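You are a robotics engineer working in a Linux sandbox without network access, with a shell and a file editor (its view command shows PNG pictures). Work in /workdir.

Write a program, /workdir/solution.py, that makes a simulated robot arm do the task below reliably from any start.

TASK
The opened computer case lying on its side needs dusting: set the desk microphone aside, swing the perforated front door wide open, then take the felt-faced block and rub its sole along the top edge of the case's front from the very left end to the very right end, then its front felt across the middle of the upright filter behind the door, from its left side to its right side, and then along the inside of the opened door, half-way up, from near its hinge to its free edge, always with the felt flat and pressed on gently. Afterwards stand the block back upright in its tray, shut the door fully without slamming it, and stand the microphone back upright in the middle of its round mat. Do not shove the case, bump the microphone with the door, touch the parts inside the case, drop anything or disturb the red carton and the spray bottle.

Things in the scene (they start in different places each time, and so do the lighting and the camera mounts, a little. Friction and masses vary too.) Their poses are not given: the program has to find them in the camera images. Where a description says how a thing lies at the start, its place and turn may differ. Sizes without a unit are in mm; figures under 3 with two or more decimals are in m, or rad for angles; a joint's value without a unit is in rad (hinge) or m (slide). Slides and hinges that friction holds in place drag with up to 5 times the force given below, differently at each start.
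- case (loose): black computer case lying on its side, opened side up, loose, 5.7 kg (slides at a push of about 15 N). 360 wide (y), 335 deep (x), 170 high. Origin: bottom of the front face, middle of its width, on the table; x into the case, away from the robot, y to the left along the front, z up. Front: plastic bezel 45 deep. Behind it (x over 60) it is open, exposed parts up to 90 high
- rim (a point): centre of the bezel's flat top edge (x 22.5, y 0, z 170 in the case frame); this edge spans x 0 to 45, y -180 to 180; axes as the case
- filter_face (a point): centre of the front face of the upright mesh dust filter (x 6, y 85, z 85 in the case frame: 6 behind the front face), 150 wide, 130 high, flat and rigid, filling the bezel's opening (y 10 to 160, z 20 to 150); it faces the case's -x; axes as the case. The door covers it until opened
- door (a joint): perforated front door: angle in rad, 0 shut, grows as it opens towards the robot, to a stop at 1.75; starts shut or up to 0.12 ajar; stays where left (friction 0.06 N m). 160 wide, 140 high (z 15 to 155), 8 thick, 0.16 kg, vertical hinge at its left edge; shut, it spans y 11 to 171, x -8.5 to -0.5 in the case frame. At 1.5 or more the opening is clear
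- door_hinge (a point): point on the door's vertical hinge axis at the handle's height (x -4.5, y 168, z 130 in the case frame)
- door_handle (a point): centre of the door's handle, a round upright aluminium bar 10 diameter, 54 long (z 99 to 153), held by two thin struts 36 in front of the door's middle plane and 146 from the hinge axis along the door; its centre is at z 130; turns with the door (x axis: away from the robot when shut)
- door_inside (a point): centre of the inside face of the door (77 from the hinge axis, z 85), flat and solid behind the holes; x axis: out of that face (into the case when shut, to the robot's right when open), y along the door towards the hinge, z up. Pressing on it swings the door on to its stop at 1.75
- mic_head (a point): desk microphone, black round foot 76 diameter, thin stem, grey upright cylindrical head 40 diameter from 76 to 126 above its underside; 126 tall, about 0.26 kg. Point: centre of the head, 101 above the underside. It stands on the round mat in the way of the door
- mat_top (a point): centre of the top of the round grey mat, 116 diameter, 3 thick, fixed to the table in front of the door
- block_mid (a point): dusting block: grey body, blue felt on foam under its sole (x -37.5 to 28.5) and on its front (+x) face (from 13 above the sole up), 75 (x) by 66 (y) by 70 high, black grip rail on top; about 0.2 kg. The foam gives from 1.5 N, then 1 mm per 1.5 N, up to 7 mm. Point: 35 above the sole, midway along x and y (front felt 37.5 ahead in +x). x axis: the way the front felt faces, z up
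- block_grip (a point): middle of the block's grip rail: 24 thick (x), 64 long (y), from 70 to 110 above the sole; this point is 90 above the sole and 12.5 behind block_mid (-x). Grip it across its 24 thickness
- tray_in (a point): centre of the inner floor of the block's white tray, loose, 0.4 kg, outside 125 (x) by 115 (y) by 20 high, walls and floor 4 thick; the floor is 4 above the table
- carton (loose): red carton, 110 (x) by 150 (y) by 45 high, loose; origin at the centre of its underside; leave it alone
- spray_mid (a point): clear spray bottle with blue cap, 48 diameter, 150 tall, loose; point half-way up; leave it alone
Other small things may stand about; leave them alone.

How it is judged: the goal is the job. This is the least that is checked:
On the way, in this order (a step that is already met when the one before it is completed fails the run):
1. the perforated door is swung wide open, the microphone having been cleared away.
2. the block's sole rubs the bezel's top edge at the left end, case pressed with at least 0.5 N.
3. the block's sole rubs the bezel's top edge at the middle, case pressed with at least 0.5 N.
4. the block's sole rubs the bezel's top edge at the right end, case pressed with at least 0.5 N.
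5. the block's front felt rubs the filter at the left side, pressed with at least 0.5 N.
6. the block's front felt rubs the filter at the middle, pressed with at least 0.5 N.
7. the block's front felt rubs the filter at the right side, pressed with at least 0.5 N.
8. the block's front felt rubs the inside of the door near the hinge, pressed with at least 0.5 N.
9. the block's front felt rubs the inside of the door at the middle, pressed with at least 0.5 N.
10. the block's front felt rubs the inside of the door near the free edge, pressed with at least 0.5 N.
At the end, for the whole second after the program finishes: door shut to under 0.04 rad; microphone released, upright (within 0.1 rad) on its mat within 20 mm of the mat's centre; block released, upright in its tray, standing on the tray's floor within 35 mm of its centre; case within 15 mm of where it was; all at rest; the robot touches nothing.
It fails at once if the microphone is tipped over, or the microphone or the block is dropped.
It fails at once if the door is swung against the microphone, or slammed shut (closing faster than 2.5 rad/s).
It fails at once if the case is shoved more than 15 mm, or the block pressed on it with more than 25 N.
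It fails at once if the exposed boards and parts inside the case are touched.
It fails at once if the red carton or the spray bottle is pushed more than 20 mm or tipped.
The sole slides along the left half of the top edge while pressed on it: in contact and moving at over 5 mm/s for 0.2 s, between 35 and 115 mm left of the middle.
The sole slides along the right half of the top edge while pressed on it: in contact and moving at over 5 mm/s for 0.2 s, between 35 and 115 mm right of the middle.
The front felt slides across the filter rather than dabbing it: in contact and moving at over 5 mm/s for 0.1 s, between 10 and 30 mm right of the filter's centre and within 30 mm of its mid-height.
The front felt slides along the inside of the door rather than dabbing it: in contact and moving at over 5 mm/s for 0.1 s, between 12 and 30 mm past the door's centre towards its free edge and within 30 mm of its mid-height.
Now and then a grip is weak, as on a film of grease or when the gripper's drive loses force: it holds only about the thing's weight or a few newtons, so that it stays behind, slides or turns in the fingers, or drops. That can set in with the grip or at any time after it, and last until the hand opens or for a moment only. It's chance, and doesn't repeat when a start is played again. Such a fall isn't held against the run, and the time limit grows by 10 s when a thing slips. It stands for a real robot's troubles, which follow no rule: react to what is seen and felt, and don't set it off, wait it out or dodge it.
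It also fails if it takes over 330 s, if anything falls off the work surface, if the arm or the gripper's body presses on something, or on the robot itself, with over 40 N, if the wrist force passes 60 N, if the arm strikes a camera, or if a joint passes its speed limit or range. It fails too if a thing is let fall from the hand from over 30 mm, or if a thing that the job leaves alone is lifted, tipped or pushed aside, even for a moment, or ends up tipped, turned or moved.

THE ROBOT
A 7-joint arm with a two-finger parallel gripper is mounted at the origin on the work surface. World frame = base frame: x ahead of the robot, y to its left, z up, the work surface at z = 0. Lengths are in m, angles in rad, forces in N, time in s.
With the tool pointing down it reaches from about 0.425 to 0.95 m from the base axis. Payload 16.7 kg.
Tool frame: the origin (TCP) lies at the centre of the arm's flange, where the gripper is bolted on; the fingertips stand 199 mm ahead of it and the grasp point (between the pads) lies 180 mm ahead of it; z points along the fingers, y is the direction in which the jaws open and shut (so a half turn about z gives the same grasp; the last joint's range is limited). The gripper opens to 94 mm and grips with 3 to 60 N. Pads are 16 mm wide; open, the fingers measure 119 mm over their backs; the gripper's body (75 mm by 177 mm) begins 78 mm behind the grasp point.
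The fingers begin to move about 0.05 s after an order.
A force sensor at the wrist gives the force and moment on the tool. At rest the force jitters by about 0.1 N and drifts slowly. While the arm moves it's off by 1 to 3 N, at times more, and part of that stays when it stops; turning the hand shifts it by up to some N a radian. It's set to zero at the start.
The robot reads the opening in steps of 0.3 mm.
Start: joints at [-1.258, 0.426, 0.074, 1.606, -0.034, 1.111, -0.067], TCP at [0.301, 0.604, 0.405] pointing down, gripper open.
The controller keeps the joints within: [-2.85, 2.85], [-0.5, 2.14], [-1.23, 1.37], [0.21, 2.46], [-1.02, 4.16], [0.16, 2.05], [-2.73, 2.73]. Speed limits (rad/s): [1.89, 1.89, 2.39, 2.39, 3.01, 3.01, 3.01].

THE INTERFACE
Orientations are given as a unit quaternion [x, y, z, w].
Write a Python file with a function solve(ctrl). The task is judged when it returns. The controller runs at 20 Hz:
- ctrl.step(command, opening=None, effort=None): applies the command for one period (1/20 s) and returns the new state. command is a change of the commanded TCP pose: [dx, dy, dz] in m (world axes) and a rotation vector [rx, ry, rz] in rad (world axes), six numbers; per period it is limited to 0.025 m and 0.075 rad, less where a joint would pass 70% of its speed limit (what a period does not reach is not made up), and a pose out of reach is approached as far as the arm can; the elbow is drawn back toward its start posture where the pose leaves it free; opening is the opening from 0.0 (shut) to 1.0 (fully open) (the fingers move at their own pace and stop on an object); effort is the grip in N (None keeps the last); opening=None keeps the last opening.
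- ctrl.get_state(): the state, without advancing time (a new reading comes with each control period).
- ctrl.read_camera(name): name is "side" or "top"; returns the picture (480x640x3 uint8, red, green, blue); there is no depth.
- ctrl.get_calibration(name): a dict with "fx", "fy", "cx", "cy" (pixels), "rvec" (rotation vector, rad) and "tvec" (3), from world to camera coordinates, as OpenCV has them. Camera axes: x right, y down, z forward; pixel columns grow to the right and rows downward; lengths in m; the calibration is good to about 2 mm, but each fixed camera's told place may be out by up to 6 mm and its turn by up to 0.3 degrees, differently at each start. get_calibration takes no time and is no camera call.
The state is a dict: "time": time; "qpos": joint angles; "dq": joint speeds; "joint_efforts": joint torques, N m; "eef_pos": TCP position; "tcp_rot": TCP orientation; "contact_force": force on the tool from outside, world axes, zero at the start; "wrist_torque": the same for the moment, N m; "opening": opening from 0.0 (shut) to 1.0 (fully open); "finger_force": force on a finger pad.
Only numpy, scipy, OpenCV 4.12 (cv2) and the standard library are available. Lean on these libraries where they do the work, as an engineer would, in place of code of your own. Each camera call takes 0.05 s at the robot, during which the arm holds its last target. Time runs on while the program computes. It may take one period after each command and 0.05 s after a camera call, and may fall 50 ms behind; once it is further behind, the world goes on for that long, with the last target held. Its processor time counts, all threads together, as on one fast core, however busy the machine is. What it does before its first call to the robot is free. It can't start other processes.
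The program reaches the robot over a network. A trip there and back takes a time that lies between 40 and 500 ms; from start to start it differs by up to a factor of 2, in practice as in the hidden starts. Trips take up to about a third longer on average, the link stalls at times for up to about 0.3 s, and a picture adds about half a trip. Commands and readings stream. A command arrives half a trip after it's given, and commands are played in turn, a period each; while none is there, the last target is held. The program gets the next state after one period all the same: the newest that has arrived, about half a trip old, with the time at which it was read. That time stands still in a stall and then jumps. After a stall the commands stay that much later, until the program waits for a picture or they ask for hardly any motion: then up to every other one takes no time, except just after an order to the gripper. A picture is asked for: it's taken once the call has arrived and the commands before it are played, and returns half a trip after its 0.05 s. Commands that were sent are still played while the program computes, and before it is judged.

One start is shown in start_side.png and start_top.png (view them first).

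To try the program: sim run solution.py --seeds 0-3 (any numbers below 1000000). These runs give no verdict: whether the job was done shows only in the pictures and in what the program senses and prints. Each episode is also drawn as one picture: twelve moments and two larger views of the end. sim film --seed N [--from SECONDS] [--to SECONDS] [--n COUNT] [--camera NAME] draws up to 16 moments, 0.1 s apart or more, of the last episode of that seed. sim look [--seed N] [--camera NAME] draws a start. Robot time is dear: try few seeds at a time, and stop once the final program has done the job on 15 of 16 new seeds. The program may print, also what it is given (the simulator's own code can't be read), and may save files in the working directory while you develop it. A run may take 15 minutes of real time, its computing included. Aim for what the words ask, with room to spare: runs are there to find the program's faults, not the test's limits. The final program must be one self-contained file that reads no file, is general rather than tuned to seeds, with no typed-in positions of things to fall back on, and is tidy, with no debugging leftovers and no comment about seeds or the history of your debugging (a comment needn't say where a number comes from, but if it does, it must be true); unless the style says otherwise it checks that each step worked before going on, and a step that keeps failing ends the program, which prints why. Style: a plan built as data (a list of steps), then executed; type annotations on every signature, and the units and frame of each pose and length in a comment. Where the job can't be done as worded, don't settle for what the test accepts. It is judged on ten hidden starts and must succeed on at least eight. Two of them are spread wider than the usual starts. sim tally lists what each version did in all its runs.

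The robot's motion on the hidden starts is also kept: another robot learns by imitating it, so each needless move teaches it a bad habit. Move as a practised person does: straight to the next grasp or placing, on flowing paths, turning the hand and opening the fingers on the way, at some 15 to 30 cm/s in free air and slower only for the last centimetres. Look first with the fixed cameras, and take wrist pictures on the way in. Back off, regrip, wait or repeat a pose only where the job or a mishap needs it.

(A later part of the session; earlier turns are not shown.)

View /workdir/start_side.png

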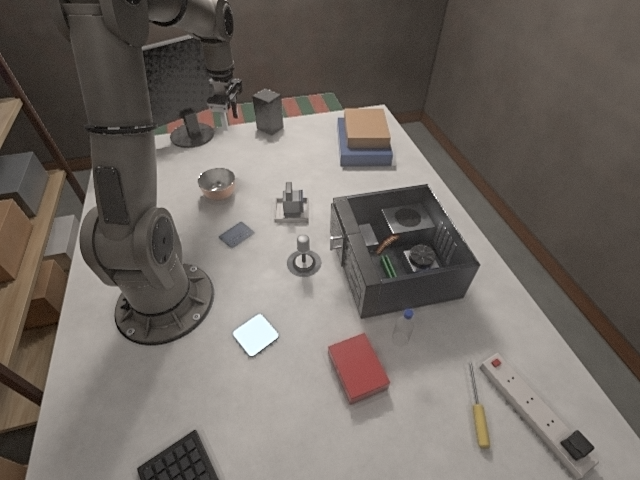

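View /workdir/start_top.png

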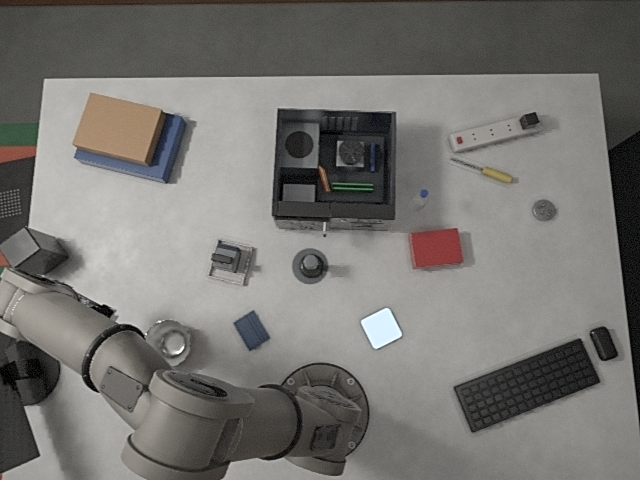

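```bash
cd /workdir; python3 - <<'E'
s=open('b_motion.py').read()
head=s[:s.index("class Arm:")]
head=head.replace("CREEP = 0.015        # m/s, when feeling for a contact\n","CREEP = 0.05         # m/s at most, when feeling for a contact\n")
head=head.replace('''def path(points: Sequence[Array], speed: float, end_speed: float = 0.0,
         rounding: float = 0.05) -> Array:
    """Hand poses, one per period, through hand poses with the corners rounded off (m)."""''','''def path(points: Sequence[Array], speed: float) -> Array:
    """Hand poses, one per period, through hand poses with rounded corners, at a speed (m/s)."""''').replace("rounding / np","ROUNDING / np").replace("(end_speed + 0.02 +","(0.02 +").replace("= 0, end_speed ** 2","= 0").replace("CREEP = ","ROUNDING = 0.05      # m before and after a corner of a path\nCREEP = ")
body='''class Arm:
    """The robot, commanded by hand poses."""

    def __init__(self, ctrl: Any) -> None:
        self.ctrl = ctrl
        self.width, self.effort = FULL_GAP, 10.0  # m and N, as ordered
        self.loads: deque[Array] = deque(maxlen=21)  # level moments (N m) and upward force (N)
        self.zero = np.zeros(3)
        self.weak = 0  # readings in a row with less finger force than ordered
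        self.time = -1.0
        self.read(ctrl.step(np.zeros(6)))
        self.goal = self.pose.copy()  # hand pose, as commanded

    def read(self, state: dict[str, Any]) -> None:
        axes = Rotation.from_quat(state["tcp_rot"]).as_matrix()
        yaw = wrap(np.arctan2(axes[1, 0], axes[0, 0]) - QUARTER) + QUARTER
        self.pose = np.r_[state["eef_pos"] + GRASP_AHEAD * axes[:, 2], yaw]  # hand pose, as measured
        self.gap = state["opening"] * FULL_GAP  # m
        self.fresh, self.time = state["time"] > self.time, state["time"]
        if self.fresh:
            moment = state["wrist_torque"]
            self.loads.append(np.array([-moment[1], moment[0], state["contact_force"][2]]))
            self.weak = self.weak + 1 if state["finger_force"] < 0.9 * self.effort else 0

    def force(self, below: float = 0.0, readings: int = 3) -> Array:
        """Force (world) since the last tare(), acting a length (m) below the grasp point.

        Its level part comes from the wrist moment, which is far quieter than the force reading.
        """
        lever = SENSOR_ARM + below
        return (np.median(list(self.loads)[-readings:], 0) - self.zero) / [lever, lever, 1]

    def tare(self) -> None:
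        """Zero the load: the moments shift with the yaw, the noisy upward force needs a long look."""
        loads = np.array(self.loads)
        self.zero = np.r_[np.median(loads[-3:, :2], 0), np.median(loads[:, 2])]

    def tick(self, pose: Array) -> None:
        """Command a hand pose for one period."""
        change, self.goal = pose - self.goal, pose.copy()
        self.read(self.ctrl.step(np.r_[change[:3], 0, 0, change[3]], self.width / FULL_GAP, self.effort))

    def wait(self, done: Callable[[], bool], limit: float) -> bool:
        """Hold the pose until done(), for at most limit seconds."""
        for _ in range(round(limit / PERIOD)):
            if done():
                return True
            self.tick(self.goal)
        return done()

    def move(self, *poses: Array, speed: float = FREE_SPEED, watch: Watch | None = None) -> None:
        """Travel through hand poses in free air, until the readings show the hand at the last."""
        for pose in path([self.goal, *poses], speed):
            self.tick(pose)
            if watch:
                watch()
            if np.linalg.norm(self.force(readings=5)) > BUMP:
                self.back_to(self.pose)
                raise Failure("the hand bumped into something")
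        if not self.wait(lambda: np.linalg.norm(self.pose - self.goal) < 3 * MM, 2.0):
            self.goal = self.pose.copy()
            raise Failure("the arm did not reach its pose")

    def back_to(self, pose: Array) -> None:
        """Undo the commands that went beyond a hand pose."""
        for step in path([self.goal, pose], FREE_SPEED):
            self.tick(step)

    def touch(self, expected: Array, direction: Array, beyond: float, lead: Span,
              felt: Callable[[], bool], watch: Watch | None = None) -> float | None:
        """Creep along a direction (world) towards the hand pose at which contact is expected.

        Returns how far (m) past that pose felt() set in, or None if it had not by beyond (m).
        The command leads the measured pose by at most lead[0] (m) at the expected contact and
        lead[1] far from it, so a slow or stalled link cannot drive the hand in deep.
        """
        readings, contact = 0, 0.0
        for _ in range(round(TOUCH_TIME / PERIOD)):
            reached = (self.pose - expected)[:3] @ direction
            sent = (self.goal - expected)[:3] @ direction
            if watch:
                watch()
            if felt():
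                contact = contact if readings else reached
                readings += self.fresh or not readings
                if readings == 3:
                    return contact
                self.tick(self.goal)
            elif reached > beyond:
                break
            else:
                readings = 0
                slack = reached + np.clip(lead[0] - 0.6 * reached, *lead) - sent
                self.tick(shifted(self.goal, direction * np.clip(slack / 2, 0, CREEP * PERIOD)))
        return None

    def holds(self, size: float) -> bool:
        """Whether the fingers stand at a size (m)."""
        return abs(self.gap - size) < 3.5 * MM

    def grip(self, size: float, effort: float) -> None:
        """Close with an effort (N) on something of a size (m)."""
        self.width, self.effort = 0.0, effort
        gaps: deque[float] = deque(maxlen=3)

        def closed() -> bool:
            if self.fresh:
                gaps.append(self.gap)
            return len(gaps) == 3 and np.ptp(gaps) < 0.4 * MM and self.gap < size + 3 * MM

        if not (self.wait(closed, 2.5) and self.holds(size)):
            raise Failure(f"the fingers closed to {self.gap / MM:.0f} mm, not {size / MM:.0f} mm")
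        self.weak = 0

    def release(self, width: float) -> None:
        """Open towards a width (m) until the pads are clear."""
        self.width = max(width, min(self.gap + 12 * MM, FULL_GAP))
        clear = min(self.gap + 8 * MM, self.width - MM)
        if not self.wait(lambda: self.gap > clear, 2.0):
            raise Failure("the fingers did not open")


# ------------------------------------------------------------------------------------------- job

HAND_CRUISE = 0.205   # m, world z of the grasp point at which the fingers clear everything
BLOCK_CRUISE = 0.292  # m, the same for the held block, even if it has slid down in the fingers
MAT_TOP, TRAY_FLOOR, RIM_TOP = mm(3, 4, 170)  # m, world z


@dataclass(frozen=True)
class Grip:
    size: float    # m between the closed pads
    width: float   # m between the pads on the way in and out
    effort: float  # N
    lead: Span     # m, see Arm.touch(), for feeling with the thing held


GRIPS = {"mic": Grip(40 * MM, 64 * MM, 12.0, (0.7 * MM, 7 * MM)),
         "door": Grip(10 * MM, 34 * MM, 12.0, (1.3 * MM, 2 * MM)),
         "block": Grip(24 * MM, 50 * MM, 55.0, (3 * MM, 7 * MM))}

MIC_GRIP = 101 * MM  # m from the microphone's underside up to the grasp point
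MIC_LIFT = 22 * MM   # m from the table up to its underside when carried
MIC_SPEED = 0.16     # m/s

HANDLE = mm(-36, -146, 139)  # m, door frame: the grasp point on the handle
DOOR_SHUT, DOOR_OPEN = 0.0, 1.75  # rad, the two stops
SWING_SPEED = 0.12   # m/s of the handle
HANDLE_RATE = 8000.0  # N/m, give of the fingers and the handle along the door

RAIL_GRIP = mm(-12.5, 0, 91.5)  # m, block frame with z = 0 at the sole: the grasp point
SOLE = mm(-4.5, 0, 0)           # m, same frame: centre of the sole
FRONT = mm(37.5, 0, 41.5)       # m, same frame: centre of the front felt
FOAM_PRELOAD = 1.5   # N before the foam gives
FOAM_RATE = 1200.0   # N/m, foam and arm in series
MAX_SLIDE = 18 * MM  # m that the block may slide down in the fingers before it is taken anew


@dataclass(frozen=True)
class Stroke:
    """One pass of a felt over a surface; points and offsets in m, in the frame of the carrier."""
    carrier: str    # the thing that has the surface
    felt: Array     # SOLE or FRONT
    facing: float   # rad, yaw of the block in the carrier's frame
    start: Array    # where the felt's centre lands
    end: Array      # where it stops
    lead_in: Sequence[Array]  # offsets from start, passed on the way in
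    lead_out: Array  # offset from end, passed on the way out
    force: float    # N
    speed: float    # m/s


class Job:
    """The skills that the plan is made of."""

    def __init__(self, ctrl: Any) -> None:
        self.ctrl = ctrl
        self.scene = Scene([Camera.from_calibration(ctrl.get_calibration(name)) for name in CAMERAS])
        pictures = [Picture(rgb) for rgb in [ctrl.read_camera(name) for name in CAMERAS]]
        self.scene.survey(pictures)
        self.parking = find_parking(self.scene, self.scene.views(pictures)[0])  # m, world
        self.arm = Arm(ctrl)
        self.lookout = at_height(self.arm.goal, BLOCK_CRUISE)  # hand pose that hides nothing
        self.exit: list[Array] = []   # hand poses by which the next move has to leave
        self.held = ""                # the thing in the hand
        self.block_floor = TRAY_FLOOR  # m, world z of what the block stands on
        self.on_rail = RAIL_GRIP.copy()  # m, block frame: where the hand really holds the block
        self.rubbed = False           # whether the block has been rubbed since it was gripped

    # Shared moves

    def look(self, *names: str) -> list[View]:
        cameras = dict(zip(CAMERAS, self.scene.cameras(self.scene.state)))
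        return [(cameras[name], Picture(self.ctrl.read_camera(name))) for name in names]

    def go(self, *poses: Array, speed: float = FREE_SPEED, watch: Watch | None = None) -> None:
        """Leave by the pending exit and pass through hand poses, coming down from above if high."""
        way, self.exit = self.exit, []
        height = (way[-1] if way else self.arm.goal)[2]
        if poses and height > poses[0][2] + 0.04:
            way.append(at_height(poses[0], height))
        self.arm.move(*way, *poses, speed=speed, watch=watch)

    def take(self, name: str, pose: Array) -> None:
        """Come down on a thing, shaping the hand on the way, and grip it at a hand pose."""
        arm, grip = self.arm, GRIPS[name]
        cruise = max(HAND_CRUISE, pose[2] + 0.06)

        def shape_hand() -> None:
            if arm.goal[2] > cruise - 25 * MM:
                arm.width = grip.width

        self.go(at_height(pose, cruise), pose, watch=shape_hand)
        arm.tare()
        self.held = name
        arm.grip(grip.size, grip.effort)

    def check_held(self) -> None:
        if not self.arm.holds(GRIPS[self.held].size):
            raise Failure(f"the {self.held} slipped out of the fingers")

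    def set_down(self, pose: Array) -> float:
        """Lower the held thing from above a hand pose until it stands; how much (m) higher it did."""
        arm = self.arm
        arm.tare()
        contact = arm.touch(pose, -UP, 3 * MM, GRIPS[self.held].lead,
                            lambda: arm.force(readings=2)[2] > 2.0, self.check_held)
        return -(contact or 0.0)

    def let_go(self) -> None:
        self.arm.release(GRIPS[self.held].width)
        self.held = ""
        self.exit = [at_height(self.arm.goal, max(HAND_CRUISE, self.arm.goal[2] + 0.06))]

    # Microphone

    def mic_hand(self, spot: Array, yaw: float) -> Array:
        """Hand pose on the microphone when that stands on a spot (m, world)."""
        on_mat = np.linalg.norm(spot[:2] - self.scene["mat"][:2]) < 0.058
        return np.r_[spot[:2], MAT_TOP * on_mat + MIC_GRIP, yaw]

    def find_mic(self, views: Sequence[View], near: Array) -> None:
        """Find the upright microphone near a point (m, world)."""
        others = self.scene.solids("case")
        _, rough = search(views, MODELS["mic"], near, 0.06, 3 * MM, others=others)
        self.scene["mic"] = accepted("upright microphone",
                                     search(views, MODELS["mic"], rough, 4 * MM, MM, others=others))

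    def move_mic(self, to_mat: bool) -> None:
        arm, scene = self.arm, self.scene
        target = scene["mat"][:2] if to_mat else self.parking
        way = target - scene["mic"][:2]
        yaw = np.pi + np.clip(wrap(np.arctan2(way[1], way[0]) + QUARTER, np.pi), -0.7, 0.5)
        self.take("mic", self.mic_hand(scene["mic"], yaw))

        def check_carried() -> None:
            self.check_held()
            if np.linalg.norm(arm.force(MIC_GRIP, readings=5)[:2]) > 2.5:
                raise Failure("the microphone slid down and drags")

        down = self.mic_hand(target, yaw)
        high = MIC_GRIP + MIC_LIFT
        self.go(at_height(arm.goal, high), at_height(down, high), at_height(down, high - 6 * MM),
                speed=MIC_SPEED, watch=check_carried)
        slide = self.set_down(down)
        print("DBG mic slide %.1f" % (slide / MM))
        self.let_go()
        scene["mic"] = np.r_[target, 0]
        if to_mat or slide > 3 * MM:
            self.go()
            self.find_mic(self.look("side"), target)
            print("DBG mic seen", ((scene["mic"][:2] - target) / MM).round(1))
            if np.linalg.norm(scene["mic"][:2] - target) > 12 * MM:
                raise Failure("the microphone stands off its spot")

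    # Door

    def handle_hand(self, hinge: Array, angle: float) -> Array:
        """Hand pose on the handle for a hinge position (m, world) and door angle (rad)."""
        yaw = self.scene["case"][2] - angle
        return np.r_[place(np.r_[hinge, yaw], HANDLE), yaw + np.pi]

    def swing_door(self, stop: float) -> None:
        """Swing the door on to a stop (rad), finding the hinge from the pull along the door."""
        arm, scene = self.arm, self.scene
        hinge, radius = scene["door"][:2], abs(HANDLE[1])
        sense = 1 if stop == DOOR_OPEN else -1
        self.take("door", self.handle_hand(hinge, scene.door_angle))
        nearly = sense * max(sense * stop - 0.025, sense * scene.door_angle)
        arc = path([np.r_[angle * radius, 0, 0, 0] for angle in (scene.door_angle, nearly)], SWING_SPEED)
        doubt, rise = np.eye(2) * (2 * MM) ** 2, 0.0  # m^2, the hinge's covariance; m
        for angle in arc[:, 0] / radius:
            self.check_held()
            if arm.fresh:
                along = heading(arm.pose[3] - QUARTER)[:2]
                force = arm.force(readings=2)
                miss = (arm.pose[:2] + force[:2] / HANDLE_RATE - hinge) @ along + radius
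                doubt += np.eye(2) * (0.05 * MM) ** 2
                gain = doubt @ along / (along @ doubt @ along + (0.5 * MM) ** 2)
                hinge = hinge + gain * miss
                doubt -= np.outer(gain, along @ doubt)
                rise += force[2] * 0.006 * MM
            arm.tick(shifted(self.handle_hand(hinge, angle), rise * UP))
        print("DBG hinge", ((hinge - scene["door"][:2]) / MM).round(1))
        scene.feel_hinge(hinge)

        onward = sense * np.cross(np.r_[arm.goal[:2] - hinge, 0], UP)
        onward /= np.linalg.norm(onward)
        drag = max(0.0, -arm.force(readings=9) @ onward)
        contact = arm.touch(self.handle_hand(hinge, stop), onward, 12 * MM, GRIPS["door"].lead,
                            lambda: -arm.force(readings=2) @ onward > drag + 1.3, self.check_held)
        print("DBG stop drag %.1f contact" % drag, contact and round(contact / MM, 1))
        if contact is None:
            raise Failure("the door's stop was not felt")
        scene.door_angle = stop
        self.let_go()

    # Block

    def block_hand(self, point: Array, at: Array, yaw: float) -> Array:
        """Hand pose that puts a point (m, block frame) at a point (m, world), at a block yaw."""
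        return np.r_[place(np.r_[at[:2], yaw], self.on_rail - point) + at[2] * UP, yaw + QUARTER]

    def standing_hand(self, pose: Array, floor: float) -> Array:
        """Hand pose on the block when that stands at a planar pose on a height (m, world)."""
        return self.block_hand(np.zeros(3), np.r_[pose[:2], floor], pose[2])

    def in_bay(self, pose: Array) -> bool:
        """Whether a hand pose lies in the corner between the open door and the case's front."""
        x, y = local(self.scene["case"], pose[:2])
        return -0.2 < x < -0.02 and 0 < y < 0.16 and pose[2] < HAND_CRUISE

    def take_block(self) -> None:
        """Grip the block, unless it is in the hand."""
        if self.held == "block":
            return
        # On the bare table it is held higher, so that the gripper's body clears the case.
        self.on_rail = RAIL_GRIP + UP * max(0, 2 * (TRAY_FLOOR - self.block_floor))
        self.take("block", self.standing_hand(self.scene["block"], self.block_floor))
        self.lift_block()

    def lift_block(self) -> None:
        """Plan the way up for the block just gripped, clear of the door and the filter's frame."""
        pose, self.exit, self.rubbed = self.arm.goal, [], False
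        if self.in_bay(pose):
            away = np.r_[self.scene["mat"][:2] - pose[:2], 0]
            self.exit = [shifted(pose, 15 * MM * UP), shifted(pose, 30 * MM * UP + away / 2)]
        self.exit.append(at_height([pose, *self.exit][-1], BLOCK_CRUISE))

    def check_firm(self) -> None:
        self.check_held()
        if self.arm.weak > 5:
            raise Failure("the grip on the block has gone weak")

    def rub(self, stroke: Stroke) -> None:
        """Land a felt at the stroke's start and draw it to the end, pressing with a steady force."""
        self.take_block()
        arm, frame = self.arm, self.scene[stroke.carrier]
        yaw = frame[2] + stroke.facing
        into = -UP if stroke.felt is SOLE else heading(yaw)
        along = place(np.r_[0, 0, frame[2]], stroke.end - stroke.start)
        along /= np.linalg.norm(along)

        def hand(point: Array) -> Array:  # point in m, carrier's frame
            return self.block_hand(stroke.felt, place(frame, point), yaw)

        def resistance(direction: Array, readings: int = 3) -> float:  # N
            return -arm.force(self.on_rail[2] - stroke.felt[2], readings) @ direction

        def land(*offsets: Array) -> float:  # m past the expected contact
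            self.go(*(hand(stroke.start + offset) for offset in offsets), watch=self.check_firm)
            arm.tare()
            least = 2.0 if stroke.felt is SOLE else 1.2  # N, clear of the noise
            contact = arm.touch(hand(stroke.start), into, 10 * MM, GRIPS["block"].lead,
                                lambda: resistance(into, 2) > least, self.check_firm)
            if contact is None:
                raise Failure("the felt met nothing")
            return contact

        contact = land(*stroke.lead_in)
        while stroke is FILTER and contact < -3.5 * MM and self.on_rail[1] > -12 * MM:
            arm.back_to(hand(stroke.start + stroke.lead_in[-1]))  # it landed on the filter's frame
            self.on_rail[1] -= 5 * MM
            print("DBG frame")
            contact = land(stroke.lead_in[-1])
        if stroke.felt is SOLE:
            self.on_rail[2] -= contact
            if self.on_rail[2] > RAIL_GRIP[2] + MAX_SLIDE:
                raise Failure("the block has slid far down in the fingers")
        elif contact < -8 * MM:
            raise Failure("the felt met something too early")

        start, end = hand(stroke.start), hand(stroke.end)
        depth = (arm.pose - start)[:3] @ into
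        depth += (stroke.force - max(resistance(into, 2), FOAM_PRELOAD)) / FOAM_RATE
        self.rubbed, light = True, 0
        P=[];D=[];d0=depth
        for pose in path([start, end], stroke.speed):
            arm.tick(shifted(pose, depth * into))
            self.check_firm()
            if not arm.fresh:
                continue
            depth += (stroke.force - resistance(into)) / FOAM_RATE * PERIOD / 0.6
            P.append(resistance(into));D.append(resistance(along))
            light = light + 1 if resistance(into) < 1.0 else 0
            if light > 3:
                raise Failure("the felt lost the surface")
            if resistance(along) > stroke.force + 1:
                stuck = arm.pose
                arm.back_to(shifted(stuck, -2 * MM * along))
                if (end - stuck)[:3] @ along > 12 * MM:
                    raise Failure("the block caught on something")
                break
        print("DBG rub contact %.1f rail %.1f depth %.1f -> %.1f force %.1f..%.1f drag %.1f max %.1f"%(contact/MM,self.on_rail[2]/MM,d0/MM,depth/MM,min(P),max(P),np.median(D),max(D)))
        self.exit = [arm.goal + hand(stroke.end + stroke.lead_out) - end]

    def stand_block(self, pose: Array, floor: float, straight: bool = False) -> float:
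        """Stand the held block at a planar pose on a height (m); how much (m) lower it hung."""
        down = self.standing_hand(pose, floor)
        if not straight:
            self.exit.append(at_height([self.arm.goal, *self.exit][-1], BLOCK_CRUISE))
        self.go(at_height(down, floor + RAIL_GRIP[2] + 30 * MM), watch=self.check_held)
        slide = self.set_down(down)
        self.scene["block"], self.block_floor = pose, floor
        self.let_go()
        return slide

    def return_block(self) -> None:
        self.take_block()
        tray = self.scene["tray"]
        slide = self.stand_block(tray, TRAY_FLOOR)
        print("DBG block slide %.1f" % (slide / MM))
        if slide > 8 * MM:  # it may have come down on the tray's wall
            self.look_again()
            if abs(local(self.scene["tray"], self.scene["block"][:2])).max() > 20 * MM:
                raise Failure("the block is not on the tray's floor")

    # Mishaps

    def regrip_block(self) -> None:
        """Stand the held block on the mat, or back where it has just come from, and grip it anew."""
        arm, scene = self.arm, self.scene
        if self.rubbed or np.linalg.norm(arm.goal[:2] - scene["block"][:2]) > 0.12:
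            self.stand_block(np.r_[scene["mat"][:2], arm.goal[3] - QUARTER], MAT_TOP, self.in_bay(arm.goal))
        else:
            back = self.standing_hand(scene["block"], self.block_floor)
            self.exit = [at_height(back, max(arm.goal[2], back[2]))]
            self.stand_block(scene["block"], self.block_floor, straight=True)
        if self.rubbed:  # it may have turned or slid sideways
            scene["block"] = accepted("block", search(
                self.look("side"), MODELS["block"], scene["block"], 24 * MM, 1.5 * MM,
                scene["block"][2] + np.linspace(-0.1, 0.1, 5), scene.solids("mic")))
        self.on_rail, self.exit = RAIL_GRIP.copy(), []
        arm.move(self.standing_hand(scene["block"], self.block_floor))
        self.held = "block"
        arm.grip(GRIPS["block"].size, GRIPS["block"].effort)
        self.lift_block()

    def look_again(self) -> None:
        """Take the empty hand out of the cameras' way and find the loose things anew."""
        scene, last = self.scene, self.arm.pose
        self.exit = [at_height(self.arm.goal, max(self.arm.goal[2], BLOCK_CRUISE))]
        self.go(self.lookout)
        views = self.look(*CAMERAS)
        scene.find_door(views, np.arange(0, DOOR_OPEN + 0.005, 0.01))
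        self.find_mic(views, scene["mic"])
        print("DBG look", scene.door_angle)

    def recover(self) -> None:
        """After a failure, get back to a known state from which the step can start over."""
        arm, held = self.arm, self.held
        arm.brake()
        self.exit = []
        if held == "block" and arm.holds(GRIPS[held].size):
            self.regrip_block()
            return
        if held == "mic":
            self.scene["mic"] = np.r_[arm.goal[:2], 0]
            if arm.holds(GRIPS[held].size):
                self.set_down(self.mic_hand(arm.goal, arm.goal[3]))
        if held:
            self.let_go()
        self.look_again()


# ------------------------------------------------------------------------------------------ plan

RIM = Stroke("case", SOLE, 0.0, start=mm(21, 163, 170), end=mm(21, -163, 170),
             lead_in=[mm(0, 0, 24)], lead_out=mm(0, 0, 28), force=4.5, speed=0.11)
FILTER = Stroke("case", FRONT, 0.0, start=mm(6, 122, 88), end=mm(6, 48, 88),
                lead_in=[mm(-32, -6, 0), mm(-10, 0, 0)], lead_out=mm(-35, 0, 0), force=3.5, speed=0.05)
DOOR = Stroke("door", FRONT, np.pi, start=mm(4, -42, 88), end=mm(4, -135, 88),
              lead_in=[mm(25, -25, 0), mm(7, 0, 0)], lead_out=mm(22, 0, 0), force=3.0, speed=0.06)


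@dataclass(frozen=True)
class Step:
    title: str
    skill: Callable[..., None]
    arguments: tuple[Any, ...] = ()


PLAN = [
    Step("set the microphone aside", Job.move_mic, (False,)),
    Step("open the door", Job.swing_door, (DOOR_OPEN,)),
    Step("take the block", Job.take_block),
    Step("dust the top edge", Job.rub, (RIM,)),
    Step("dust the filter", Job.rub, (FILTER,)),
    Step("dust the inside of the door", Job.rub, (DOOR,)),
    Step("stand the block in its tray", Job.return_block),
    Step("shut the door", Job.swing_door, (DOOR_SHUT,)),
    Step("stand the microphone on its mat", Job.move_mic, (True,)),
]
ATTEMPTS = 5


def carry_out(job: Job, step: Step) -> None:
    for attempt in range(ATTEMPTS):
        try:
            if attempt:
                job.recover()
            step.skill(job, *step.arguments)
            return
        except Failure as failure:
            print(f"{step.title}: {failure}")
    raise Failure(f"could not {step.title} in {ATTEMPTS} attempts")


def solve(ctrl: Any) -> None:
    try:
        job = Job(ctrl)
        for step in PLAN:
            carry_out(job, step)
    except Failure as failure:
        print(f"Giving up: {failure}")
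    else:
        print("Done.")
'''
body=body.replace('''        change, self.goal = pose - self.goal, pose.copy()
        self.read(self.ctrl.step(np.r_[change[:3], 0, 0, change[3]], self.width / FULL_GAP, self.effort))
''','''        self.pace, self.goal = pose - self.goal, pose.copy()
        self.read(self.ctrl.step(np.insert(self.pace, 3, [0, 0]), self.width / FULL_GAP, self.effort))

    def brake(self) -> None:
        """Come to a stop without a jolt."""
        for share in (0.75, 0.67, 0.5, 0.0):
            self.tick(self.goal + share * self.pace)
''').replace('''        self.goal = self.pose.copy()  # hand pose, as commanded
''','''        self.goal = self.pose.copy()  # hand pose, as commanded
        self.pace = np.zeros(4)       # its change in the last period
''')
head=head.replace("BUMP = ","TOUCH_TIME = 10.0    # s at most for that\nBUMP = ")
open('b_motion.py','w').write(head+body)
E
cat > r.sh <<'E'
./run.sh "$@" | grep -v '^ *[~^]\|drawn\|printed\|LOG' | sed 's/peaks (.*limit)://; s/DBG //'
E
bash r.sh 10-13 a_vision.py b_motion.py; python3 ev.py 10 11 12 13;  python3 sh.py 11 0 30; cp p.png p1.png;  python3 sh.py 11 30 70
```

View /workdir/p1.png

View /workdir/p.png

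```text
seed 10: ran (59.45 s, 1.33 s of it while the program computed)
   {'wrist_N': 16.73, 'joint_speed': 0.42}
    8.5 mic slide 0.1
    13.9 hinge [-0.2 -0.3]
    14.9 stop drag 1.7 contact -0.3
    27.7 rub contact 0.8 rail 90.7 depth 0.5 -> 0.2 force 2.8..6.1 drag 1.0 max 1.2
    32.9 rub contact 0.6 rail 90.7 depth 1.7 -> 1.3 force 3.3..4.0 drag 0.7 max 0.7
    37.3 rub contact 1.0 rail 90.7 depth 1.7 -> 1.6 force 2.5..4.9 drag 0.4 max 0.5
    43.2 block slide -0.6
    50.0 hinge [0.7 0.7]
    51.1 stop drag 0.9 contact 0.4
    56.4 mic slide 0.1
    58.1 mic seen [0. 0.]
    58.1 Done.
seed 11: ran (72.3 s, 1.61 s of it while the program computed)
   {'wrist_N': 34.18, 'joint_speed': 0.42}
    8.0 mic slide 0.2
    13.1 hinge [ 0.1 -1. ]
    14.0 stop drag 1.1 contact 0.3
    18.7 dust the top edge: the grip on the block has gone weak
    29.6 rub contact 1.3 rail 90.2 depth 0.4 -> 0.5 force 3.2..6.1 drag 1.2 max 1.3
    34.7 rub contact 0.9 rail 90.2 depth 1.4 -> 0.8 force 3.3..4.8 drag 0.8 max 0.8
    39.0 rub contact 1.4 rail 90.2 depth 1.9 -> 2.1 force 2.5..4.6 drag 0.5 max 0.6
    44.6 block slide -0.1
    51.1 hinge [0.7 0.8]
    52.1 stop drag 0.4 contact 0.2
    55.9 stand the microphone on its mat: the mic slipped out of the fingers
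    61.2 look 0.009999999999999995
    69.0 mic slide 0.1
    70.9 mic seen [-2.  0.]
    70.9 Done.
seed 12: ran (52.78 s, 1.23 s of it while the program computed)
   {'wrist_N': 17.28, 'joint_speed': 0.44}
    7.9 mic slide 0.1
    13.3 hinge [ 0.4 -0.7]
    14.1 stop drag 1.8 contact 0.3
    24.1 rub contact 1.2 rail 90.3 depth 0.4 -> 0.3 force 3.3..6.0 drag 1.3 max 1.5
    29.0 rub contact 0.6 rail 90.3 depth 1.7 -> 1.4 force 3.1..3.9 drag 0.7 max 0.8
    33.2 rub contact 0.8 rail 90.3 depth 1.4 -> 1.2 force 2.6..4.1 drag 0.2 max 0.4
    38.5 block slide 0.2
    43.9 hinge [0.5 0.6]
    44.8 stop drag 1.2 contact 0.3
    49.8 mic slide 0.1
    51.4 mic seen [ 0. -1.]
    51.4 Done.
seed 13: ran (73.83 s, 1.43 s of it while the program computed)
   {'wrist_N': 25.72, 'joint_speed': 0.42}
    7.1 set the microphone aside: the microphone slid down and drags
    12.9 look 0.010000000000000002
    22.0 mic slide -0.0
    27.9 hinge [-0.6 -0.6]
    29.0 stop drag 1.3 contact -0.6
    40.7 rub contact 1.1 rail 90.4 depth 1.3 -> 0.4 force 3.4..5.9 drag 1.6 max 2.1
    46.2 rub contact 0.7 rail 90.4 depth 1.1 -> 0.9 force 3.2..4.7 drag 0.6 max 0.7
    50.9 rub contact 1.1 rail 90.4 depth 1.7 -> 1.6 force 2.2..4.9 drag 0.3 max 0.7
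    57.3 block slide 0.1
    63.1 hinge [0.3 1. ]
    64.7 stop drag 1.0 contact 0.5
    70.7 mic slide 0.1
    72.5 mic seen [0. 1.]
    72.5 Done.
4 run
10 []
11 ['grip 18.4-20.6 eff 55.0 gap 23.5..23.9 weak 18.5-20.6 n=44 ff 26.6 med 26.6', 'grip 21.3-44.1 eff 55.0 gap 23.5..50.0 weak 21.3-21.7 n=9 ff 0.0 med 0.0', 'grip 55.2-56.0 eff 12.0 gap 39.6..48.1']
12 []
13 ['grip 5.6-7.4 eff 12.0 gap 39.6..39.9 weak 5.8-6.7 n=19 ff 8.8 med 8.8', 'grip 18.3-21.9 eff 12.0 gap 39.9..39.9 weak 18.4-21.9 n=71 ff 4.9 med 4.9']
[(8.0, 'DBG mic slid'), (13.1, 'DBG hinge [ '), (14.0, 'DBG stop dra'), (18.7, 'dust the top'), (29.6, 'DBG rub cont'), (34.7, 'DBG rub cont'), (39.0, 'DBG rub cont'), (44.6, 'DBG block sl'), (51.1, 'DBG hinge [0'), (52.1, 'DBG stop dra'), (55.9, 'stand the mi'), (61.2, 'DBG look 0.0'), (69.0, 'DBG mic slid'), (70.9, 'DBG mic seen'), (70.9, 'Done.')]
[(8.0, 'DBG mic slid'), (13.1, 'DBG hinge [ '), (14.0, 'DBG stop dra'), (18.7, 'dust the top'), (29.6, 'DBG rub cont'), (34.7, 'DBG rub cont'), (39.0, 'DBG rub cont'), (44.6, 'DBG block sl'), (51.1, 'DBG hinge [0'), (52.1, 'DBG stop dra'), (55.9, 'stand the mi'), (61.2, 'DBG look 0.0'), (69.0, 'DBG mic slid'), (70.9, 'DBG mic seen'), (70.9, 'Done.')]
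```

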